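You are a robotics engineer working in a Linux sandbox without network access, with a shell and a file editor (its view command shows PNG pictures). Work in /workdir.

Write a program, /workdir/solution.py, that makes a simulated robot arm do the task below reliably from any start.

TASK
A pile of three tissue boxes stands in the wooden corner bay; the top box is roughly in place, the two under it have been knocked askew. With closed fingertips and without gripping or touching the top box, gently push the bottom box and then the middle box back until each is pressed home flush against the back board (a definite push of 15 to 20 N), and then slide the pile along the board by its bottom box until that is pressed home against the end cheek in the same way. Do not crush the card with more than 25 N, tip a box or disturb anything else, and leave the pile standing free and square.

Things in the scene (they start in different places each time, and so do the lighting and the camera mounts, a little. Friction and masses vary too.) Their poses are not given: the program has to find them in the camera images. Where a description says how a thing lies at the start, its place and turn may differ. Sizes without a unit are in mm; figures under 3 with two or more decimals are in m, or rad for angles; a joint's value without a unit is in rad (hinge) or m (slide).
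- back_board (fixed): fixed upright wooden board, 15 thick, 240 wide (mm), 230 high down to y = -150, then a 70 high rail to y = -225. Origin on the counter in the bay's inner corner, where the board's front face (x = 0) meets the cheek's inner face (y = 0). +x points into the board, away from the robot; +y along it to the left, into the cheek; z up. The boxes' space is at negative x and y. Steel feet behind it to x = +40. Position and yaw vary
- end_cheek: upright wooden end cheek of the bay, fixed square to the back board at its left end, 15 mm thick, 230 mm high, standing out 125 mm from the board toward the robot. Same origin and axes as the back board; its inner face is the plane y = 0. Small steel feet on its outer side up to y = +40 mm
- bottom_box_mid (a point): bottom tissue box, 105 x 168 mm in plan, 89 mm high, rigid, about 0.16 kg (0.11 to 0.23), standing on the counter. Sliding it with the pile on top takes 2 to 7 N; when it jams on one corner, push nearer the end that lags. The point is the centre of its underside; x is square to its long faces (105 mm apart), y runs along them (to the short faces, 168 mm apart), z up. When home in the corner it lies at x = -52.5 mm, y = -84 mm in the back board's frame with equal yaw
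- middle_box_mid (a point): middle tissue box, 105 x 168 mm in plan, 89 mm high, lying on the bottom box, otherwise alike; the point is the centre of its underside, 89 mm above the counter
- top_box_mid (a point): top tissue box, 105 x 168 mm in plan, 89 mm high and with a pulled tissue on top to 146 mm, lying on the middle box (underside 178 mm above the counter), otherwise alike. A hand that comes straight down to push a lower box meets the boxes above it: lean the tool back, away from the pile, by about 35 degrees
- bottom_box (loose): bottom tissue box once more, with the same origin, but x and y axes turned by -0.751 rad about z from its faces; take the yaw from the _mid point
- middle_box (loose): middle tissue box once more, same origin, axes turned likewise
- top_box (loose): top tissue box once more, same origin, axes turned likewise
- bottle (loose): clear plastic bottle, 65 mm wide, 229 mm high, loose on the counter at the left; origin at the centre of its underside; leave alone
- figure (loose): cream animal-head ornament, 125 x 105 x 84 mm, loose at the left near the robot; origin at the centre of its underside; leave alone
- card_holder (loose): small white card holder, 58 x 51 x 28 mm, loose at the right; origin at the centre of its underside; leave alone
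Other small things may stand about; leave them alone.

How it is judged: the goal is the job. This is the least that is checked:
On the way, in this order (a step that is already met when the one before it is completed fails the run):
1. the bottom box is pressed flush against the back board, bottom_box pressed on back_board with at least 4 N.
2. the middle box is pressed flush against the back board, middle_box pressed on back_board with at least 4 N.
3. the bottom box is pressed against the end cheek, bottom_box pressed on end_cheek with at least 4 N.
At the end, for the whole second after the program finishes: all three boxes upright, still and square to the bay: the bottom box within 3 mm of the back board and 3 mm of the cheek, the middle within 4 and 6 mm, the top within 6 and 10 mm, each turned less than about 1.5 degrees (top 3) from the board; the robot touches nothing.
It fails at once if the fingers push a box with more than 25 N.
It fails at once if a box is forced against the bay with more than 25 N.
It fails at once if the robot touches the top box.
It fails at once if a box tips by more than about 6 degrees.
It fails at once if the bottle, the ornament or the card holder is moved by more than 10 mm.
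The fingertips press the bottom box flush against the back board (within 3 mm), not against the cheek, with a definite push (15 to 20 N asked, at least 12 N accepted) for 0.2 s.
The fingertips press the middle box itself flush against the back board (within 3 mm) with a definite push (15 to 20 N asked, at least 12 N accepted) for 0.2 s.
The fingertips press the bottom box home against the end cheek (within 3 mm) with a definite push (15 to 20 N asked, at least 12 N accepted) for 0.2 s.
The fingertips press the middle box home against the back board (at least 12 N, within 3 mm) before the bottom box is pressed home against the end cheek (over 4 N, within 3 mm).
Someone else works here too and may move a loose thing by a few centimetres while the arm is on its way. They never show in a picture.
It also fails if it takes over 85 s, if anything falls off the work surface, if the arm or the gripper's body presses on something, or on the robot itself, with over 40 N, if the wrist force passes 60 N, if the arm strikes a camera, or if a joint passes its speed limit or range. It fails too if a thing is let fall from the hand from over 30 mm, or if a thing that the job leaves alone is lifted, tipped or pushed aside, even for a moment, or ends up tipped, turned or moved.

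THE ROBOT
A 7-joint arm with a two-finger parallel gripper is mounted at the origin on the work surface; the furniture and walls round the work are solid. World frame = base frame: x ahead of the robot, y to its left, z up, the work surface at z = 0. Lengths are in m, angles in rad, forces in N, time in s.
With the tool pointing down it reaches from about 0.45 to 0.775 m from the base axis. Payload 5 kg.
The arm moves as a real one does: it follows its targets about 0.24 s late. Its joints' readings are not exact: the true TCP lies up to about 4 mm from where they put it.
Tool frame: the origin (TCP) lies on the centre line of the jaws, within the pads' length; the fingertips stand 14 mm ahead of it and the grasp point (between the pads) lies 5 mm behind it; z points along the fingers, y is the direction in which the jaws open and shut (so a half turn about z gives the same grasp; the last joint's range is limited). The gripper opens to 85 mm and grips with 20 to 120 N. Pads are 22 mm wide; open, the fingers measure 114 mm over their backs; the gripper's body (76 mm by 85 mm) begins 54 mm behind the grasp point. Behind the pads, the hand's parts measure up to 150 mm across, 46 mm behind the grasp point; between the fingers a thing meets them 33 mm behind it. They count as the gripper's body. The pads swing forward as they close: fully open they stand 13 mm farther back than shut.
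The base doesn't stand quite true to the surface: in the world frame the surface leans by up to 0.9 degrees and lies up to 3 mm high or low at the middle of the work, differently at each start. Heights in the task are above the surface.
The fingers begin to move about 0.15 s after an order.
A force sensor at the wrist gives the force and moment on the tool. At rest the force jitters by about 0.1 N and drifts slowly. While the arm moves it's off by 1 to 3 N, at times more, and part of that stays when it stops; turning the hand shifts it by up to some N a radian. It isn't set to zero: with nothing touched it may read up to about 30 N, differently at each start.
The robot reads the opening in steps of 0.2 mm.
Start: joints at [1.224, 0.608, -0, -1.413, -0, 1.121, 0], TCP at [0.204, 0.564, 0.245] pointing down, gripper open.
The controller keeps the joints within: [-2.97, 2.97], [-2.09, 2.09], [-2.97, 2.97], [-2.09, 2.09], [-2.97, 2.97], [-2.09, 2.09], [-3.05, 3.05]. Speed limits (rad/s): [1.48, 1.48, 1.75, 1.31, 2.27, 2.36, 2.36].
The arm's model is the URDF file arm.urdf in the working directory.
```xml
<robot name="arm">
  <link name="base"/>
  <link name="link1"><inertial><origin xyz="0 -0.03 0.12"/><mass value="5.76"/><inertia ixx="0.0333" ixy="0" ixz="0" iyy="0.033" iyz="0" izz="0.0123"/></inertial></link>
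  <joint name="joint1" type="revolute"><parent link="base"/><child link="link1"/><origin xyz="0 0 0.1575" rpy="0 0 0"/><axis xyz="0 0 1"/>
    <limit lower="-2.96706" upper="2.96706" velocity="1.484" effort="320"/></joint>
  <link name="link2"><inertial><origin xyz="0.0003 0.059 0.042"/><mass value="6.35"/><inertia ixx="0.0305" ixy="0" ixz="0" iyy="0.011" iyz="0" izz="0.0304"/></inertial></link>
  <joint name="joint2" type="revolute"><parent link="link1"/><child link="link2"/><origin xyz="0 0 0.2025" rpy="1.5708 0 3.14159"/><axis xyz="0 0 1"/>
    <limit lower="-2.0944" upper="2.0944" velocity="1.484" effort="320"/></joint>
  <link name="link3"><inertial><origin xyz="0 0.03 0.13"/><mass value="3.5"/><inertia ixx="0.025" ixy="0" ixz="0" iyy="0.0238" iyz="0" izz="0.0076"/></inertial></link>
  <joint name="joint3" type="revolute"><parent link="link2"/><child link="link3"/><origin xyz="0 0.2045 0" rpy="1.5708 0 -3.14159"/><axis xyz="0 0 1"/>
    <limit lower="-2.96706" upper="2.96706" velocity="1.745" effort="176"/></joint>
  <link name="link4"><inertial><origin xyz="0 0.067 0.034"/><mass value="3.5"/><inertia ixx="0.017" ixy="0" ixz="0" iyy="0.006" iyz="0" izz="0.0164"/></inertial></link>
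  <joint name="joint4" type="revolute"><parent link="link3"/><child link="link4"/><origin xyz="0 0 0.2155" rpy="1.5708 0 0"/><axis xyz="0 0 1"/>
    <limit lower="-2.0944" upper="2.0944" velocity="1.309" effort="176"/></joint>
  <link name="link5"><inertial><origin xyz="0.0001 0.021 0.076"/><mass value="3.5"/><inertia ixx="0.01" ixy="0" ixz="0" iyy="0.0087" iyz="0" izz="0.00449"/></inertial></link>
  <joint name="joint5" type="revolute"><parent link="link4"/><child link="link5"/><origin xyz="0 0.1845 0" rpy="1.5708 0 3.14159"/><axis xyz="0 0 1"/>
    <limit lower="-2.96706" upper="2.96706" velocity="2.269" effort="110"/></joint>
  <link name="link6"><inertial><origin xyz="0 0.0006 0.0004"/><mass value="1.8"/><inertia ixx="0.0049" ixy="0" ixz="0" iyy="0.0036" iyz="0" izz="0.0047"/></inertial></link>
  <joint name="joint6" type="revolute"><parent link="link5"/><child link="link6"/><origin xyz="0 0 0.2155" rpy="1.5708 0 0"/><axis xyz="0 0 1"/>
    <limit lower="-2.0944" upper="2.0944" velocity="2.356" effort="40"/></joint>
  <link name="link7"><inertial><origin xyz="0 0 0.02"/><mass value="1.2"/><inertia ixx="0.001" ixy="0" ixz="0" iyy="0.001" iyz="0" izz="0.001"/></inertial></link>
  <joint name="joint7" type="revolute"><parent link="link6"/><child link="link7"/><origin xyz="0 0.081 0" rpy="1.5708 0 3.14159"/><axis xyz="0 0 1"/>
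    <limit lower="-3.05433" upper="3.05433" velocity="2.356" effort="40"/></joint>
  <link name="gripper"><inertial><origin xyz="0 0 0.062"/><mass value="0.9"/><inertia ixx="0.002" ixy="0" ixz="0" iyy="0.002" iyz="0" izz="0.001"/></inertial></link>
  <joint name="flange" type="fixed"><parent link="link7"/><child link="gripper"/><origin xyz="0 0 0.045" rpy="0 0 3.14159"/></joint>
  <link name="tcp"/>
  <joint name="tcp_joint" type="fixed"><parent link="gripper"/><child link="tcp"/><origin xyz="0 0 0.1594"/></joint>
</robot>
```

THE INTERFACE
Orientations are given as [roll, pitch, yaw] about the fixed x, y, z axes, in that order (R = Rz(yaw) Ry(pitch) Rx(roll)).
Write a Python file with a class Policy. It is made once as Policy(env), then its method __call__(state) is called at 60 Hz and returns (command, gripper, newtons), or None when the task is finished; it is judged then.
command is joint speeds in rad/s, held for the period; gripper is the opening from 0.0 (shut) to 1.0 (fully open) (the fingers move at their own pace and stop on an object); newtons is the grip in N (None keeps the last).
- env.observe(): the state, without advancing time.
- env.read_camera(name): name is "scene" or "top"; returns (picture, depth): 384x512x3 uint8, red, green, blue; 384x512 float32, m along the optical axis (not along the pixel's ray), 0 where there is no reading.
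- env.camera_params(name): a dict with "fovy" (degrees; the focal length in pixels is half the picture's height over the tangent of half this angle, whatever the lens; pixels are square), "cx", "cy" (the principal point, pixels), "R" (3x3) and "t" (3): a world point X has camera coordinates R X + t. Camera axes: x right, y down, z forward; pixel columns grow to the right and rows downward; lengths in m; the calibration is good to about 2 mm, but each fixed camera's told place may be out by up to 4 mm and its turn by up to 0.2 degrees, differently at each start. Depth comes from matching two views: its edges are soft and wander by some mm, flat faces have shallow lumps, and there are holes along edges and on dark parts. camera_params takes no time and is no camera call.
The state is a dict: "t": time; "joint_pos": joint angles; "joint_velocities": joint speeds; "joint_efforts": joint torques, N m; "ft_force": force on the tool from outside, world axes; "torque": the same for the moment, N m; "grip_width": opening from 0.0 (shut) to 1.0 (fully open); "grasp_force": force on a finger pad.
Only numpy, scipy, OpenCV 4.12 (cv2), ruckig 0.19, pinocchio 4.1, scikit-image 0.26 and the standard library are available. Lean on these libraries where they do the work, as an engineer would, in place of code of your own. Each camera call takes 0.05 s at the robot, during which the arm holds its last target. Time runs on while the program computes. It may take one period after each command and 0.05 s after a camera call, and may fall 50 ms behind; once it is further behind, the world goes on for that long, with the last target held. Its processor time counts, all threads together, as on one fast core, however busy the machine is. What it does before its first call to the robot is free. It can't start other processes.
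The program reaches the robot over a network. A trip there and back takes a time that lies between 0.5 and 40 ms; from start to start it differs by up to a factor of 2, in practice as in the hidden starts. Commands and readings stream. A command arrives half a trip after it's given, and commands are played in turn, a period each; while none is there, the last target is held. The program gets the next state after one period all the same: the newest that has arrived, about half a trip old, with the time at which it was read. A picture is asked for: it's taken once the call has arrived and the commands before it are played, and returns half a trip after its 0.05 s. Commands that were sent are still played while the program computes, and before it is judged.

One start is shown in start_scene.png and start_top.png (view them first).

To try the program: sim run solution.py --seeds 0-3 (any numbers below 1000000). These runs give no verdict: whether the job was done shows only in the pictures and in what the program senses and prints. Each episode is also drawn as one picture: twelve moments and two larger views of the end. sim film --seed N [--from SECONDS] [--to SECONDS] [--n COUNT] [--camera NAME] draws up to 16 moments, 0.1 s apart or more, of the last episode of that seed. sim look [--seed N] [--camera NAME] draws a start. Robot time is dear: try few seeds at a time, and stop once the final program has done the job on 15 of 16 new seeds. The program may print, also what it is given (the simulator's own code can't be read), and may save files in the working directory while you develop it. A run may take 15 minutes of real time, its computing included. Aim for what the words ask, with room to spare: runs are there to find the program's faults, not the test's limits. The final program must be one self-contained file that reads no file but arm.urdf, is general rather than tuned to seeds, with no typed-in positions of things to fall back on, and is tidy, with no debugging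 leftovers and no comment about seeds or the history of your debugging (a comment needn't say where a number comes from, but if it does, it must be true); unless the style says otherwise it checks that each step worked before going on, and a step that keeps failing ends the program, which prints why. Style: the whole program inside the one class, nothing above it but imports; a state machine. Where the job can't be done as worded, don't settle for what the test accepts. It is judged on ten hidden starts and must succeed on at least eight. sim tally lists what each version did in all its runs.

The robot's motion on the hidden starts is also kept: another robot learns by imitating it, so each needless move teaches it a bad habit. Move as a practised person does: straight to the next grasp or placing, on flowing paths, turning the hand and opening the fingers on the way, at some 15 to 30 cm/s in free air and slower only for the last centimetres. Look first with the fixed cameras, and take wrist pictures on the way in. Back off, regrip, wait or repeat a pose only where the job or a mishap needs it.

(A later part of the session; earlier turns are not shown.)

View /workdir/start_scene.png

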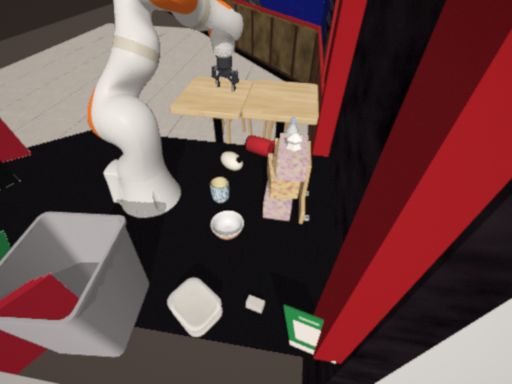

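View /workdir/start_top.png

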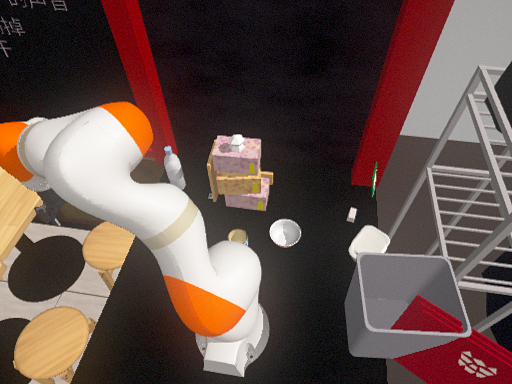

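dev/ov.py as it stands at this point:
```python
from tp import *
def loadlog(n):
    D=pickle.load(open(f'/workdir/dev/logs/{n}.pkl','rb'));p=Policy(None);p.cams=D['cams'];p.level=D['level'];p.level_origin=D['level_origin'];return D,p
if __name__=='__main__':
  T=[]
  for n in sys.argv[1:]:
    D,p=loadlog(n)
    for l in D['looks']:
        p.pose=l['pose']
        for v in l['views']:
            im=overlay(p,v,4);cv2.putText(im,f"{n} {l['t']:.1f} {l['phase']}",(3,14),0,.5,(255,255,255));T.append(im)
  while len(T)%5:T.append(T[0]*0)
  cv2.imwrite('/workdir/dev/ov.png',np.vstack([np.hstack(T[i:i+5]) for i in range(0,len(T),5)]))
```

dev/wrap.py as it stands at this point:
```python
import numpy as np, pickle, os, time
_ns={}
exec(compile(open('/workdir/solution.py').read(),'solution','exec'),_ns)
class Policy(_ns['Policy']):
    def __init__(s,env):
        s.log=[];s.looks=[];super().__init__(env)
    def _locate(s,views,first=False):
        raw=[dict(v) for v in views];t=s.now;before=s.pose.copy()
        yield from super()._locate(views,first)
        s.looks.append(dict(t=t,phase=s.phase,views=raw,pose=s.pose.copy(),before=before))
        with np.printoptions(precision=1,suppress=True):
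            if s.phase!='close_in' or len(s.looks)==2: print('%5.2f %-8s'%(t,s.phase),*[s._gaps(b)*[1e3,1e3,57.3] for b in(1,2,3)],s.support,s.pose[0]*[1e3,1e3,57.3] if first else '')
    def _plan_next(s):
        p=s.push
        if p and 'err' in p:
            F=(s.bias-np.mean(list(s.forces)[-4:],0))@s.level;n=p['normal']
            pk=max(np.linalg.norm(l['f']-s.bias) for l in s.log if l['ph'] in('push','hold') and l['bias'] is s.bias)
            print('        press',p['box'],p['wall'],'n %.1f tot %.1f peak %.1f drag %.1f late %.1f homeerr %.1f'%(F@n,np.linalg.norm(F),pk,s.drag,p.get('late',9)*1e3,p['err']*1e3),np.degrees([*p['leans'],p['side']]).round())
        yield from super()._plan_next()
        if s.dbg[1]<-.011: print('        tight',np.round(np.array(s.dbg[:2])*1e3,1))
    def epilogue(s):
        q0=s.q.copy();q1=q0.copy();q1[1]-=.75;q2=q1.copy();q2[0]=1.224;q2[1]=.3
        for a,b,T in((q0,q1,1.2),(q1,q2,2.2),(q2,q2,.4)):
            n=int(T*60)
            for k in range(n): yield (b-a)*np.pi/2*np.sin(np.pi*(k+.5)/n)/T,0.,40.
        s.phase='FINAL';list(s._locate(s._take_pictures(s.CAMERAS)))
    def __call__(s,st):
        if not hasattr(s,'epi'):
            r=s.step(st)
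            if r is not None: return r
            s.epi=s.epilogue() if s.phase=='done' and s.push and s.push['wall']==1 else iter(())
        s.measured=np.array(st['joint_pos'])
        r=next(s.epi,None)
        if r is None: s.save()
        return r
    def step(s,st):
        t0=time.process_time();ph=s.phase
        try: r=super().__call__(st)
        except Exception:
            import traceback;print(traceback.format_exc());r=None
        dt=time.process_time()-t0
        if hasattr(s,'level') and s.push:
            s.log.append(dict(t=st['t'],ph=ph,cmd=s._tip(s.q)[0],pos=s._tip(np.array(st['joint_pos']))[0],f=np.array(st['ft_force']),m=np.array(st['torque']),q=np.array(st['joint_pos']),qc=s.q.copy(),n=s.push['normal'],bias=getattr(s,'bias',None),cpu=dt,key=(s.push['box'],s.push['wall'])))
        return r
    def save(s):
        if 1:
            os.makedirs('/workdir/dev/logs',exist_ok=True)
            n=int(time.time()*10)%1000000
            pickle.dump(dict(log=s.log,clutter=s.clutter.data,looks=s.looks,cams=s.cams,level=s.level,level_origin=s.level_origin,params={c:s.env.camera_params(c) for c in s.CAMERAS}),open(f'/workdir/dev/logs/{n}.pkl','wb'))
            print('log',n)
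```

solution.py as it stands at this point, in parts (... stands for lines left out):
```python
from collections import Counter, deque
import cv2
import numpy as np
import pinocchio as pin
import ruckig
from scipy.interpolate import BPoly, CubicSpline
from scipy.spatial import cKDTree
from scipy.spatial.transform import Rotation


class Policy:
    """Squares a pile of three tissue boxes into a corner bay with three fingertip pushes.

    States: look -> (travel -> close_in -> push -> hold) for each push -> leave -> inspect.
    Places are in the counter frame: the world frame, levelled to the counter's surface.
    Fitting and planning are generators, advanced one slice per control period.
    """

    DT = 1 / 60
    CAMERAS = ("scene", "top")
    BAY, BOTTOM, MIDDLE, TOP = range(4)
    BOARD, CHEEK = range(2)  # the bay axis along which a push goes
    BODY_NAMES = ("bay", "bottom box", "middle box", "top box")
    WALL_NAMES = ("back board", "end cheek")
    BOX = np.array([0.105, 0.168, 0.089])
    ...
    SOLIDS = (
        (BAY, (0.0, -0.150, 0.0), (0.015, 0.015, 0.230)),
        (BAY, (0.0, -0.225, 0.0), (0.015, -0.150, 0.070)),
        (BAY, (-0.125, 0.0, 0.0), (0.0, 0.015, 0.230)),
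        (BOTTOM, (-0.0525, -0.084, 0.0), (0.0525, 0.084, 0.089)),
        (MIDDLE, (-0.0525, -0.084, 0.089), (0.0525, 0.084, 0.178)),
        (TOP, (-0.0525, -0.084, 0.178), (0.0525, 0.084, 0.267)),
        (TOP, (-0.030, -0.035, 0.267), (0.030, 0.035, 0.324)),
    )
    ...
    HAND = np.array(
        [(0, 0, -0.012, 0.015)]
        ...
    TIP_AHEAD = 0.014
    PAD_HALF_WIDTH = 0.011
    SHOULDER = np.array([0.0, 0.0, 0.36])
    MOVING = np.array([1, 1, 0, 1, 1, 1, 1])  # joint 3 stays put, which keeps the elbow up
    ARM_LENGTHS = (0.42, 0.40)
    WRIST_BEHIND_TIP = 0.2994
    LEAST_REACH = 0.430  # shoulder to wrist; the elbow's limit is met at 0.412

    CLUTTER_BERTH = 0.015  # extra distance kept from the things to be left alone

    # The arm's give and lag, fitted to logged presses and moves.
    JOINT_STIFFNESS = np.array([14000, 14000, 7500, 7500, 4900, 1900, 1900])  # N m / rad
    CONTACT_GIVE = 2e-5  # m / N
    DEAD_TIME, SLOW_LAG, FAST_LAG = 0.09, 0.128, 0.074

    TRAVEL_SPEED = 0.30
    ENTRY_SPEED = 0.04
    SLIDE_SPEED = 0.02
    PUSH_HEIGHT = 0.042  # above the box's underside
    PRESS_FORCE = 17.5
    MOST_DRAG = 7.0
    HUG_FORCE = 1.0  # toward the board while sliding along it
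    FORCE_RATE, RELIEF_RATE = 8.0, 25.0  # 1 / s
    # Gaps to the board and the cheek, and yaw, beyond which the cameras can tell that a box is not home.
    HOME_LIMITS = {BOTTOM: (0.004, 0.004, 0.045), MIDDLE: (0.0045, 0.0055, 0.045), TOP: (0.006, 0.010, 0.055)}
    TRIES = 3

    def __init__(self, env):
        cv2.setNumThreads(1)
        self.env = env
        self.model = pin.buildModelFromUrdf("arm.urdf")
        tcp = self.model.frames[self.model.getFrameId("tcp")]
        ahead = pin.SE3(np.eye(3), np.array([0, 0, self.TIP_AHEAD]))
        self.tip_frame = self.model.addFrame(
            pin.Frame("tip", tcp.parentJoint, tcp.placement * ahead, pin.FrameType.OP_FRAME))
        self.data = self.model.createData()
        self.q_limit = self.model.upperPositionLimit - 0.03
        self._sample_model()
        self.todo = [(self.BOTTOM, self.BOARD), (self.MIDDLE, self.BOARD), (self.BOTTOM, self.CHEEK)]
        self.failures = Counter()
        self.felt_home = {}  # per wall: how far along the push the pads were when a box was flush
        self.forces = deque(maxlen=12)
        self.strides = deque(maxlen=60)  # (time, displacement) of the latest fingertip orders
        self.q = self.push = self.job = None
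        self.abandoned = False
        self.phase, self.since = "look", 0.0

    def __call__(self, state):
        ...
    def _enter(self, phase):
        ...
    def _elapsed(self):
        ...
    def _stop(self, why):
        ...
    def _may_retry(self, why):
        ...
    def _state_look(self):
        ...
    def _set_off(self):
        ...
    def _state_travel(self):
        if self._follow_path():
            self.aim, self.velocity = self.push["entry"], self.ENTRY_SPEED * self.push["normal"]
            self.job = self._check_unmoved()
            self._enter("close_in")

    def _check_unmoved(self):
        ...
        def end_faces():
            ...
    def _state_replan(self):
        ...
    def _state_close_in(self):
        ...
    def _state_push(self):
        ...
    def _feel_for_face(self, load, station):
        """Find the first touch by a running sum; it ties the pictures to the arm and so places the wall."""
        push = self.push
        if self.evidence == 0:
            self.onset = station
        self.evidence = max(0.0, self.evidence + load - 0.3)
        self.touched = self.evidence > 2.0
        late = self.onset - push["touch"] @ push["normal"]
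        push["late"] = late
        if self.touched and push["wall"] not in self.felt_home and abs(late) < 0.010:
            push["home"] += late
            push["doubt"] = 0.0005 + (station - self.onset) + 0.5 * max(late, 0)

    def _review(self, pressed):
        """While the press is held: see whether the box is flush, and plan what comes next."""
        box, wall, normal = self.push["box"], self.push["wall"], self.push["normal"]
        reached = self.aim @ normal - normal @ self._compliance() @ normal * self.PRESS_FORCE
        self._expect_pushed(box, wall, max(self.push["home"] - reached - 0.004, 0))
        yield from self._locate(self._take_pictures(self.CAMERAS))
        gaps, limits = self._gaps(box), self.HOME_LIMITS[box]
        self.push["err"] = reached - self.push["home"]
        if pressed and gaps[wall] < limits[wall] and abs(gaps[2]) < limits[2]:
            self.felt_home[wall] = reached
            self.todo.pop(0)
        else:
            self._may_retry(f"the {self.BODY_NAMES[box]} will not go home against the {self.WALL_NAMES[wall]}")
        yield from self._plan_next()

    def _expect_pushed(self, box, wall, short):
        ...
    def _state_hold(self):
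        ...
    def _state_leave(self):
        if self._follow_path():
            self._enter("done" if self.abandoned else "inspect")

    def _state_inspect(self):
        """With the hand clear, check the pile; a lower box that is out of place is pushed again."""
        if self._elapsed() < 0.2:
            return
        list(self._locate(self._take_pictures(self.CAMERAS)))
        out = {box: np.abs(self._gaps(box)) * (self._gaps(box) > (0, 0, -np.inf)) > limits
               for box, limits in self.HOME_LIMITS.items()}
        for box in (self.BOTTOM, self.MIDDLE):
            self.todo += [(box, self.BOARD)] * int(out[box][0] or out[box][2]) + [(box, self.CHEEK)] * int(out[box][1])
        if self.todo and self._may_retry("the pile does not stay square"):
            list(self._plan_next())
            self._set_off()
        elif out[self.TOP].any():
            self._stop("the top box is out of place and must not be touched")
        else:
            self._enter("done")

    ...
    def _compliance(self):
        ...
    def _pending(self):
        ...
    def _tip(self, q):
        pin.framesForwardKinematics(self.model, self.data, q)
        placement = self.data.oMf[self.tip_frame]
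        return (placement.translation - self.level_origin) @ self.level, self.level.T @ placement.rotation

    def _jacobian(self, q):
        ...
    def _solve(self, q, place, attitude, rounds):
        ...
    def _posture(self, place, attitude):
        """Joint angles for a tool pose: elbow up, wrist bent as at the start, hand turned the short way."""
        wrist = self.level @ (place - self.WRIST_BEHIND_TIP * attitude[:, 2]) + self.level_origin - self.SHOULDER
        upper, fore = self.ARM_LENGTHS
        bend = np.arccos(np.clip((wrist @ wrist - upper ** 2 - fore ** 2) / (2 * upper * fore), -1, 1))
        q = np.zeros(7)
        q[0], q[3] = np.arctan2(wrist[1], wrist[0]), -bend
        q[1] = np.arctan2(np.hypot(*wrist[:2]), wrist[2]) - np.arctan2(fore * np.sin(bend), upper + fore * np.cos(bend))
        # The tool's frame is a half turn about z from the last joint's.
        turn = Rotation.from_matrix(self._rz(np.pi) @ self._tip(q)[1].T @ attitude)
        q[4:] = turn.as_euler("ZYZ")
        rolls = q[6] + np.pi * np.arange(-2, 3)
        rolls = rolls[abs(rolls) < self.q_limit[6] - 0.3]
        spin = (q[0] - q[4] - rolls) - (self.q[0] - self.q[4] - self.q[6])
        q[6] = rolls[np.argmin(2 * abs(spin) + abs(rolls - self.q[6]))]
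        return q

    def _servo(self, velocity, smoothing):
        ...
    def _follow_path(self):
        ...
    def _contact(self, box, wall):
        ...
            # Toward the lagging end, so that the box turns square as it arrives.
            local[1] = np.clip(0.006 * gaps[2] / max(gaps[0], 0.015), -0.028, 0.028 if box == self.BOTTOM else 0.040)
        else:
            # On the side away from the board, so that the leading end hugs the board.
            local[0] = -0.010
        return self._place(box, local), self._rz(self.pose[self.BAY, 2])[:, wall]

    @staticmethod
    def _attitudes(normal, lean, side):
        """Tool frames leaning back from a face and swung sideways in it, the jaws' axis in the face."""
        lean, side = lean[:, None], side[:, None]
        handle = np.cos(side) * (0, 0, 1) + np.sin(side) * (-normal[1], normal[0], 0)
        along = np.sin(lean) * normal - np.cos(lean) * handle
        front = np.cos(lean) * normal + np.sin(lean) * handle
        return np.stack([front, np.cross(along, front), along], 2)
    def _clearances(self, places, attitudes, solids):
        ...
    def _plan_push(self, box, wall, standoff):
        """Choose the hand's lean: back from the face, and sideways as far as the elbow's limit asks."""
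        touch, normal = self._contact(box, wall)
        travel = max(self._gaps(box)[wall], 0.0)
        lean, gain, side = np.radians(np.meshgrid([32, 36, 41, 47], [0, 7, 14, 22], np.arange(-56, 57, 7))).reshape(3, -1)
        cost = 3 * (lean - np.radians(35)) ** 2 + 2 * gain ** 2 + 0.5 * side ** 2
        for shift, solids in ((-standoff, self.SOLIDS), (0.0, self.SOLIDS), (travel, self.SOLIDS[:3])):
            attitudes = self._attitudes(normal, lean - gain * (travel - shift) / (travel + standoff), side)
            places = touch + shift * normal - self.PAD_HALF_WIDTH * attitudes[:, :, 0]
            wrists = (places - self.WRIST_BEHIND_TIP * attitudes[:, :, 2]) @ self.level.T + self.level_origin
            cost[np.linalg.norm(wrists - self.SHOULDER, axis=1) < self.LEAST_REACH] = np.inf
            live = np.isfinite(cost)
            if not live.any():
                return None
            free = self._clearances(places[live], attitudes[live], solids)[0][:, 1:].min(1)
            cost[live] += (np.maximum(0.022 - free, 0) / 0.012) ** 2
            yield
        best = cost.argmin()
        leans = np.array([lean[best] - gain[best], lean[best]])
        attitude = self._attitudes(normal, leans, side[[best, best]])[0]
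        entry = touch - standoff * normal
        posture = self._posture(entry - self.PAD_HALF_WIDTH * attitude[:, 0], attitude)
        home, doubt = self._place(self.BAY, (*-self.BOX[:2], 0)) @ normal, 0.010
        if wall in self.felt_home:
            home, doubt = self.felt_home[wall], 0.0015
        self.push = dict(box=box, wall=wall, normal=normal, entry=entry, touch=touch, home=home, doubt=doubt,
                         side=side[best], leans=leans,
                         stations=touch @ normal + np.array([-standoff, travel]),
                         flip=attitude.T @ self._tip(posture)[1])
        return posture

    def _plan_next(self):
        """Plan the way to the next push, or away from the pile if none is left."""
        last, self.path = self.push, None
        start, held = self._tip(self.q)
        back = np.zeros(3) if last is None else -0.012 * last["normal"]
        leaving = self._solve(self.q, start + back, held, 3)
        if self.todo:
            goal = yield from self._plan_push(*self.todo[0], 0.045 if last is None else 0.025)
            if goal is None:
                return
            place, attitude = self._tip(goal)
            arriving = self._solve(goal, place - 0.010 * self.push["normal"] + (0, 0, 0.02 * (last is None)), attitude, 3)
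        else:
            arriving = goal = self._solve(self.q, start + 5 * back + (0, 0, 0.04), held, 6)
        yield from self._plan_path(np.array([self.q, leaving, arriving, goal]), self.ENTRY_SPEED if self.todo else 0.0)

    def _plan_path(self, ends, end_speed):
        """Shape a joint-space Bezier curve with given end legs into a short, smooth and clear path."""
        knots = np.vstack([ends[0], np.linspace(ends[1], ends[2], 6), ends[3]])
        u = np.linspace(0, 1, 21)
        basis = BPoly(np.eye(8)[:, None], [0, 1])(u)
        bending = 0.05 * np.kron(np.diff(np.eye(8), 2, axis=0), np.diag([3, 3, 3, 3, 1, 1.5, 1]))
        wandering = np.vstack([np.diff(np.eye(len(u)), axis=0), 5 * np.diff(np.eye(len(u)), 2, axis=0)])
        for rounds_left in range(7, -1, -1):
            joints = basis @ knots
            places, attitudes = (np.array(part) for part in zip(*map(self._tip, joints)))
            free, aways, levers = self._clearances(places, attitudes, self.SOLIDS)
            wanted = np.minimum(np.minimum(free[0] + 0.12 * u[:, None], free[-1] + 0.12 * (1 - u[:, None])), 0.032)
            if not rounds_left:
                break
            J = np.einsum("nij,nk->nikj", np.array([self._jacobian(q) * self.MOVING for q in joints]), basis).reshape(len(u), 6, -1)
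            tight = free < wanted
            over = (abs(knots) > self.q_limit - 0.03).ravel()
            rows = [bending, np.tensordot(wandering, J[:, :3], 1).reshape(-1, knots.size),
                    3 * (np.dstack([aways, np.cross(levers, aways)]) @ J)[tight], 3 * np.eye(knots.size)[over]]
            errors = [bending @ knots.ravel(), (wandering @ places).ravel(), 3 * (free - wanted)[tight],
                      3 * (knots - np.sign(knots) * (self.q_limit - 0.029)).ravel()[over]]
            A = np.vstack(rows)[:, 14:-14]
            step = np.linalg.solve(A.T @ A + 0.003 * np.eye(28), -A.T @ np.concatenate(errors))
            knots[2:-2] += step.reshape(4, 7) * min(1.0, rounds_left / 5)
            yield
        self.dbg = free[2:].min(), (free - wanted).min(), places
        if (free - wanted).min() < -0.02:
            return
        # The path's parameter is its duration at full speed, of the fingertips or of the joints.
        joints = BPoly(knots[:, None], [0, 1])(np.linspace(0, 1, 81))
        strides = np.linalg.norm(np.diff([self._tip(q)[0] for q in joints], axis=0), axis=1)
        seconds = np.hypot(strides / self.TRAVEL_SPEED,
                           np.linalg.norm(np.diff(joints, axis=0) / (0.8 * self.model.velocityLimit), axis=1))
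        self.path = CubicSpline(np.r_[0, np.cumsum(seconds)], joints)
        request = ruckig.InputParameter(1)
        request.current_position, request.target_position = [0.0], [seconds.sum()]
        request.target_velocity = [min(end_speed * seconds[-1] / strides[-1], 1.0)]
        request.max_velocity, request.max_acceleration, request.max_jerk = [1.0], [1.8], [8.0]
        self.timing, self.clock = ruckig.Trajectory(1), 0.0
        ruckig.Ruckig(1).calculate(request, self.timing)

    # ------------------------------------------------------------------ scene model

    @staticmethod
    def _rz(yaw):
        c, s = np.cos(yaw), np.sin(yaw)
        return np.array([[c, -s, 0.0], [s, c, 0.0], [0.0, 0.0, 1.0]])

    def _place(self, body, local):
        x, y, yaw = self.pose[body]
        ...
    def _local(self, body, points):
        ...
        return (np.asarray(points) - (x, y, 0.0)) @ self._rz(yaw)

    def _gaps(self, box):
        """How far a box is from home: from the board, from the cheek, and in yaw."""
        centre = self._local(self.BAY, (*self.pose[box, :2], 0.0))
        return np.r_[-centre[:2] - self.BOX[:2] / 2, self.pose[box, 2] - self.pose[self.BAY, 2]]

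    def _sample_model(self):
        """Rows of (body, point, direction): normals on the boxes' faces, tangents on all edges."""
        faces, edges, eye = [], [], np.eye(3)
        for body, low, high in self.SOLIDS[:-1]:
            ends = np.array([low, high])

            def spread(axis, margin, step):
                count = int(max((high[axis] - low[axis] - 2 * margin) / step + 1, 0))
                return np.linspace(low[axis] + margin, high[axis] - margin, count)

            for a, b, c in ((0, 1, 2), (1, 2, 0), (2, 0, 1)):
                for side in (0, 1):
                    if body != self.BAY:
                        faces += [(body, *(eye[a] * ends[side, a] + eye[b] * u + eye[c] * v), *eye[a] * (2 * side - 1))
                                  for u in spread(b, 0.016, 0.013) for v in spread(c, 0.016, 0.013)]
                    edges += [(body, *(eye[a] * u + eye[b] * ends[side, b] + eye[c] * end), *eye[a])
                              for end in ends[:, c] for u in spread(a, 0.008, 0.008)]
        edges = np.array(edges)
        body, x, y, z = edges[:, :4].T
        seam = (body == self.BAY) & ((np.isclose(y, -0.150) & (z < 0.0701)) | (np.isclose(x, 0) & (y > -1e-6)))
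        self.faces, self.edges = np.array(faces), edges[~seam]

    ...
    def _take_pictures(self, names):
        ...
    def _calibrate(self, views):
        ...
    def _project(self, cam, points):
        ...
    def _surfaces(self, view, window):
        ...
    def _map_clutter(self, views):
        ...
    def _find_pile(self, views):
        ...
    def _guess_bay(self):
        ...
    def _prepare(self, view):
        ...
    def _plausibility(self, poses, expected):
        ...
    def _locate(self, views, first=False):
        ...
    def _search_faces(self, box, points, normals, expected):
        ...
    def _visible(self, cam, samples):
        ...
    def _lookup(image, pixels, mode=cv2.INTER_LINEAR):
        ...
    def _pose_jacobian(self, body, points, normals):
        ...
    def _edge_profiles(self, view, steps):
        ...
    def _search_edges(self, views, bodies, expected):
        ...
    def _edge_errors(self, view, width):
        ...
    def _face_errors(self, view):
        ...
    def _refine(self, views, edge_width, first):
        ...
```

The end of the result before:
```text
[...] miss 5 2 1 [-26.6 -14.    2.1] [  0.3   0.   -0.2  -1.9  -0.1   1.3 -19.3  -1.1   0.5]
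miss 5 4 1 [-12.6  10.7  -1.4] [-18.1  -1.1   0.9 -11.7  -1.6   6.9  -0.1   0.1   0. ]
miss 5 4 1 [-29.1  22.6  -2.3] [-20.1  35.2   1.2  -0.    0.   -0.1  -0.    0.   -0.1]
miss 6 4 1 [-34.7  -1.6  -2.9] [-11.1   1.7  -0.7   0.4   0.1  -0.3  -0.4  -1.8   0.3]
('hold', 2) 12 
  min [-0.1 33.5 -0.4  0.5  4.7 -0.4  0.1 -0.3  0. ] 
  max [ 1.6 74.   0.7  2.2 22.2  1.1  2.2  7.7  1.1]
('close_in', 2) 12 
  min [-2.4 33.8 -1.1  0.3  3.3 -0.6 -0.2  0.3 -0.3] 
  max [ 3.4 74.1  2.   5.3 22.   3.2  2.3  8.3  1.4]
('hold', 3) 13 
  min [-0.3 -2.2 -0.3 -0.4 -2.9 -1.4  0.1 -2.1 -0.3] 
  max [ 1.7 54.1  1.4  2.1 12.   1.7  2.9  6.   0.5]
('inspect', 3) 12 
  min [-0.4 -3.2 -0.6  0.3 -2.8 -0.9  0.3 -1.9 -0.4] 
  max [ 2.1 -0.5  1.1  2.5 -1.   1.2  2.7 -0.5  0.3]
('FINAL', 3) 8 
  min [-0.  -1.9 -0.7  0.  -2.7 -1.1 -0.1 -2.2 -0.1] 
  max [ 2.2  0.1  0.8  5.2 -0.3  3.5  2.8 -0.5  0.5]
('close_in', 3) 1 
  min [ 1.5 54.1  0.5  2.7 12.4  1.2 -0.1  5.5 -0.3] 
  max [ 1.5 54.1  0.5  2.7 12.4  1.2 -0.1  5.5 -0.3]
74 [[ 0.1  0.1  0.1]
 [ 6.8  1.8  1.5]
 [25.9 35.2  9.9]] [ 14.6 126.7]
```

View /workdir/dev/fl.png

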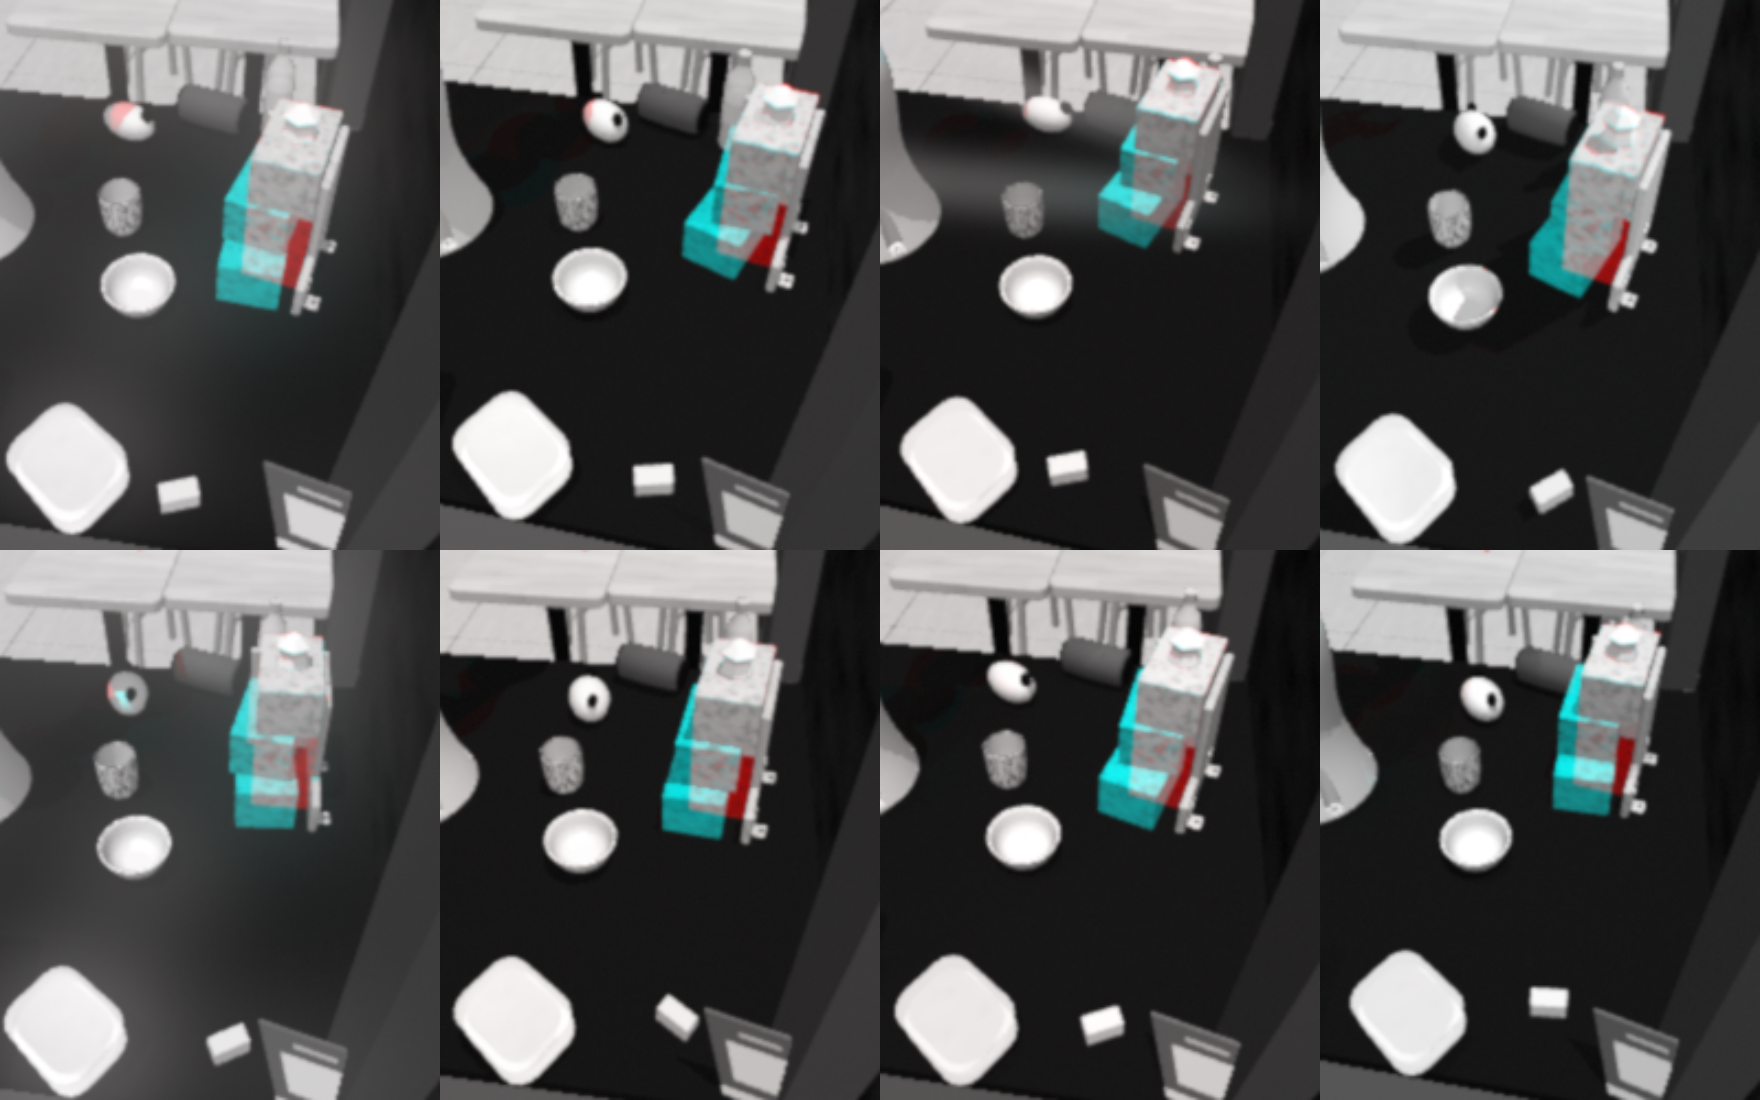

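```bash
cd /workdir; python3 - <<'E'
s=open('solution.py').read()
def rep(a,b):
    global s
    assert s.count(a)==1,(s.count(a),a)
    s=s.replace(a,b)
rep('        push["late"] = late\n','')
rep('        self.push["err"] = reached - self.push["home"]\n','')
rep("        self.dbg = free[2:].min(), (free - wanted).min(), places\n","")
rep("        self.felt_home = {}  # per wall: how far along the push the pads were when a box was flush\n","        self.felt_walls = set()  # the walls whose place is known by touch\n")
rep('push["wall"] not in self.felt_home','push["wall"] not in self.felt_walls')
rep("""            self.felt_home[wall] = reached
""","""            # Shift the arm's frame so that the wall is felt where it is seen.
            self.level_origin = self.level_origin + self.level @ normal * (reached - self._home(normal))
            self.felt_walls.add(wall)
""")
a=s.index("        home, doubt = self._place(");b=s.index("        return posture")
s=s[:a]+'''        self.push = dict(box=box, wall=wall, normal=normal, entry=entry, touch=touch, home=self._home(normal),
                         doubt=0.0015 if wall in self.felt_walls else 0.010, side=side[best], leans=leans,
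                         stations=touch @ normal + np.array([-standoff, travel]),
                         flip=attitude.T @ self._tip(posture)[1])
'''+s[b:]
rep('''    @staticmethod
    def _attitudes(''','''    def _home(self, normal):
        """How far along a push's direction the pushed face of a box lies when the box is flush."""
        return self._place(self.BAY, (*-self.BOX[:2], 0)) @ normal

    @staticmethod
    def _attitudes(''')
rep('''        if self._follow_path():
            self.aim,''','''        arrived = self._follow_path()
        if self._elapsed() > 0.8 and np.linalg.norm(self.forces[-1] - self.forces[0]) > self.KNOCK_FORCE:
            self._stop("the hand met something on its way")
        elif arrived and self.opening > 0.1:
            self._stop("the fingers did not shut")
        elif arrived:
            self.aim,''')
rep("    MOST_DRAG = 7.0\n","    MOST_DRAG = 7.0\n    KNOCK_FORCE = 15.0\n")
rep("    # The arm's give and lag, fitted to logged presses and moves.","    # The arm's give and lag, estimated from logged presses and moves; joint 7 bears no load in a push.")
rep('''        out = {box: np.abs(self._gaps(box)) * (self._gaps(box) > (0, 0, -np.inf)) > limits
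               for box, limits in self.HOME_LIMITS.items()}
        for box in (self.BOTTOM, self.MIDDLE):
            self.todo += [(box, self.BOARD)] * int(out[box][0] or out[box][2]) + [(box, self.CHEEK)] * int(out[box][1])
''','''        self.todo = [(box, wall) for wall in (self.BOARD, self.CHEEK) for box in (self.BOTTOM, self.MIDDLE)
                     if not self._is_flush(box, wall)]
''')
rep("        elif out[self.TOP].any():","        elif not (self._is_flush(self.TOP, self.BOARD) and self._is_flush(self.TOP, self.CHEEK)):")
rep('''        gaps, limits = self._gaps(box), self.HOME_LIMITS[box]
        if pressed and gaps[wall] < limits[wall] and abs(gaps[2]) < limits[2]:''','''        if pressed and self._is_flush(box, wall):''')
rep('''    def _sample_model(''','''    def _is_flush(self, box, wall):
        """Whether a box is seen to lie against a wall; its yaw is the board's concern."""
        gaps, limits = self._gaps(box), self.HOME_LIMITS[box]
        return gaps[wall] < limits[wall] and (wall == self.CHEEK or abs(gaps[2]) < limits[2])

    def _sample_model(''')
rep("        start, held = self._tip(self.q)\n        back","        start, held = self._tip(self.q)\n        back") 
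rep("""    States: look -> (travel -> close_in -> push -> hold) for each push -> leave -> inspect.
""","""    States: look -> (travel -> close_in -> push -> hold) for each push -> leave -> inspect -> done;
    close_in turns off to replan if a box has been moved in the meantime.
""")
open('solution.py','w').write(s)
s=open('dev/wrap.py').read()
s=s.replace("if p and 'err' in p:","if p and s.phase=='hold':").replace("drag %.1f late %.1f homeerr %.1f","homeerr %.1f").replace("s.drag,p.get('late',9)*1e3,p['err']*1e3","(s.aim@n-n@s._compliance()@n*17.5-p['home'])*1e3")
s=s[:s.index("        if s.dbg")]+s[s.index("    def epilogue"):]
open('dev/wrap.py','w').write(s)
E
cd dev; cat > stress.py <<'E'
from ov import *
import glob
from scipy.spatial import cKDTree
rng=np.random.default_rng(1);F=sorted(glob.glob('/workdir/dev/logs/17*.pkl'));DD=[pickle.load(open(f,'rb')) for f in F]
print('knock',[round(max(np.linalg.norm(L[i]['f']-L[i-11]['f']) for i in range(50,len(L)) if L[i]['ph']=='travel' and L[i-48]['ph']=='travel'),1) for L in (D['log'] for D in DD)])
p=Policy(None);R=[]
for it in range(150):
    D=DD[it%len(DD)];p.level=D['level'];p.level_origin=D['level_origin'];c=D['clutter'];p.clutter=cKDTree(c)
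    p.q=np.array([1.224,.608,0,-1.413,0,1.121,0]);p.push=None;p.todo=[(1,0),(2,0),(1,1)]
    yaw=np.radians(rng.uniform(-17,5));p.pose=np.zeros((4,3));p.pose[:,2]=yaw
    p.pose[0,:2]=np.array([rng.uniform(.555,.64),rng.uniform(0.0,.2)])+p._rz(yaw)[:2,:2]@[.0525,.084]
    G=[(rng.uniform(.028,.044),rng.uniform(.04,.07),rng.uniform(-.19,.19)),(rng.uniform(.022,.04),rng.uniform(.01,.022),rng.uniform(-.17,.17)),(.002,.003,0)]
    for b,g in zip((1,2,3),G): p.pose[b]=*p._place(0,(-.0525-g[0],-.084-g[1],0))[:2],yaw+g[2]
    row=[]
    while True:
        list(p._plan_next())
        if p.path is None: print('FAIL',len(p.todo),p.pose[0]*[1e3,1e3,57.3],np.array(G[:2]).ravel()*1e3);break
        Q=p.path(np.linspace(0,p.path.x[-1],60));P,A=map(np.array,zip(*map(p._tip,Q)));fr=p._clearances(P,A,p.SOLIDS)[0]
        far=np.linalg.norm(P-P[0],axis=1)>.025
        row+=[min(fr[:,1:].min(),fr[far].min())*1e3,np.degrees(Q[:,3].min())];p.q=Q[-1]
        if not p.todo: break
        b,w=p.todo.pop(0);nn=p.push['normal'];p.aim=p.push['entry'];p.velocity=np.zeros(3);p.now=0;m=1;e=0
        y0=p.pose.copy();g=p._gaps(b)[w];p._expect_pushed(b,w,0)
        if b==1 and w==0: p.pose[2,2]=y0[2,2]-.6*(y0[1,2]-yaw);p.pose[2,:2]-=nn[:2]*max(0,.07*abs(p.pose[2,2]-yaw)-p._gaps(2)[0])
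        y1=p.pose.copy();t0=p.push['touch']@nn
        while p.aim@nn<p.push['home']:
            p._servo(nn*.2,1);k=np.clip((p.aim@nn-t0)/max(p.push['home']-t0,1e-3),0,1);p.pose=y0+(y1-y0)*k
            P,A=p._tip(p.q);m=min(m,p._clearances(P[None],A[None],p.SOLIDS)[0][0,1:].min());e=max(e,abs(np.linalg.norm(P-p.aim)-.011))
        p.pose=y1;row+=[m*1e3,e*1e3]
    if len(row)==14:
        R.append(row)
        if min(np.array(row)[[0,2,4,6,8,10,12]])<4: print('tight',p.pose[0]*[1e3,1e3,57.3],np.array(G[:2]).ravel()*1e3,np.array(row)[::2])
print(np.percentile(R,[0,5,50,100],axis=0))
E
OMP_NUM_THREADS=1 python3 stress.py
```

```text
knock [np.float64(2.4), np.float64(3.0), np.float64(2.7), np.float64(2.4), np.float64(2.5), np.float64(2.5), np.float64(2.3), np.float64(2.1)]
tight [664.6 169.3  -1. ] [  41.9   59.   117.9   28.2   16.5 -103.3] [32.2 -0.4 -0.4 15.7 15.7 15.1 15.1]
tight [615.7 232.2   1.6] [  31.    51.8 -101.9   37.1   14.7  161.4] [23.6  3.2  3.2 12.3 15.6 14.6 14.6]
tight [645.9 125.4  -0.5] [ 42.5  40.5 -74.7  40.   13.1 118.7] [14.2  6.3  6.3  2.6  2.6 16.7 16.7]
tight [632.8 109.7  -1.2] [  28.7   45.2 -117.1   31.7   15.4  155.5] [15.5 -1.3 -1.3 -3.4 -3.4 14.7 14.7]
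tight [635.1 133.2  -3.8] [  32.6   42.9   91.6   33.7   17.3 -158.4] [23.6  0.8  0.8 11.2 11.2 15.8 15.8]
tight [630.8  90.5   2.5] [  41.2   41.9 -154.7   39.3   19.   -55.1] [-10.9 -10.5  12.2  11.3  11.3  14.7  14.7]
tight [666.5  86.6 -14.5] [  38.1   58.5 -177.8   36.5   19.4  141.2] [22.3 -3.9 -3.9 12.6 16.  14.6 14.6]
FAIL 2 [613.6 116.9  -0.4] [32.4 56.5 21.8 31.  15.1 25.7]
tight [646.7 147.4   3.1] [  30.8   54.6  -47.    33.2   16.  -157.4] [25.2  1.5  1.5 10.4 10.4 17.4 17.4]
tight [680.9 153.8  -1.8] [ 43.1  64.4 182.2  25.6  15.7 -38.8] [20.7 -5.  -5.  16.8 16.8 17.2 17.2]
tight [645.8 139.5   0.9] [ 32.6  68.4 175.5  33.6  13.3  71.9] [25.2  2.9 10.2 10.9 10.9 14.6 14.6]
tight [651.5 179.3 -12.2] [  34.4   50.5  180.2   25.1   17.4 -156.9] [16.6  0.9  0.9 16.9 16.9 16.7 16.7]
tight [662.8 254.    4.6] [  42.3   48.2  184.9   29.    16.  -108.7] [26.6 -8.8 -8.8 16.4 15.7 17.6 17.6]
FAIL 2 [620.9 119.9   3.9] [ 33.6  42.5  56.9  28.6  16.7 138. ]
tight [618.3 118.9  -7.5] [  40.2   44.8 -114.2   27.1   17.3  114.4] [20.9 -1.9 -1.9  1.2  1.2 15.1 15.1]
tight [675.  177.  -12.2] [  35.1   57.4  119.4   25.9   16.  -136.7] [21.8  0.7  0.7 15.4 15.4 16.9 16.9]
tight [684.  147.5 -10. ] [  32.8   51.6 -126.1   23.4   20.5  125.3] [29.4  1.3  1.3 13.4 16.5 17.8 17.8]
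tight [626.1 245.2   1.1] [  38.3   64.   -37.6   30.1   21.1 -145.8] [32.2  1.1  1.1 14.5 14.3 16.9 16.9]
tight [666.9 255.   -6.6] [  36.    42.3  164.7   39.1   15.8 -151.8] [20.3  3.3  3.3 15.7 15.7 15.1 15.1]
FAIL 2 [617.3 127.4   0.2] [ 34.2  66.4 -63.1  30.3  15.8 -59.6]
FAIL 2 [611.7 129.5   0.3] [ 41.2  58.5   4.5  28.7  11.6 -14.7]
tight [651.  203.3   4.7] [ 43.8  66.6 189.7  39.2  18.  -66.2] [19.1 -3.3 -3.3 13.8 13.8 16.1 16.1]
tight [641.7 243.1  -3.2] [  30.2   53.9  129.5   30.2   17.2 -136.6] [26.4  1.1  1.1 15.9 15.9 16.7 16.7]
tight [620.2 199.7  -5.3] [  32.    46.4  164.2   33.1   15.3 -148.7] [30.5 -0.6 -0.6 12.9 12.9 15.9 15.9]
tight [635.6 136.8  -7.7] [  35.4   64.    59.3   22.7   15.8 -106.8] [23.6  1.5  1.5 13.8 13.8 16.8 16.8]
tight [658.4 126.2   0.4] [ 40.7  54.  147.   34.   11.8  87.3] [25.2  3.4 11.5 11.6 11.6 16.8 16.8]
tight [659.6 163.9  -4.2] [  38.6   41.9    1.5   38.8   12.5 -123.4] [20.4  3.9  3.9 14.6 14.6 14.7 14.7]
FAIL 2 [608.7  92.2   0.4] [ 36.2  57.2  40.4  37.8  20.8 166.4]
tight [669.1 162.   -4.3] [  39.9   56.   180.4   37.4   11.8 -135. ] [18.9 -5.8 -5.8 15.  15.  15.5 15.5]
tight [665.3 231.4  -9.7] [  39.    67.8   -3.9   34.6   20.4 -133.6] [19.9  3.8  3.8 15.2 15.2 17.3 17.3]
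tight [647.5 210.8  -4.8] [  31.6   54.  -189.1   34.4   20.4  121.9] [18.9 -3.8 -3.8 13.  15.7 16.9 16.9]
[[ -10.9 -117.1  -10.5    0.    -8.8 -117.2   -3.4    0.    -3.4 -117.1   10.9    0.    10.9 -118.2]
 [  17.8 -117.    -1.8    0.    -1.2 -117.    11.     0.    11.  -116.8   13.2    0.    13.2 -114.7]
 [  26.4 -116.2   10.4    0.    11.1 -116.4   15.5    0.    15.3 -115.9   15.9    0.    15.9  -99.6]
 [  32.2 -112.6   18.3    0.    18.3 -113.9   19.6    0.    19.3 -110.7   18.5    0.    18.5  -79.9]]
```

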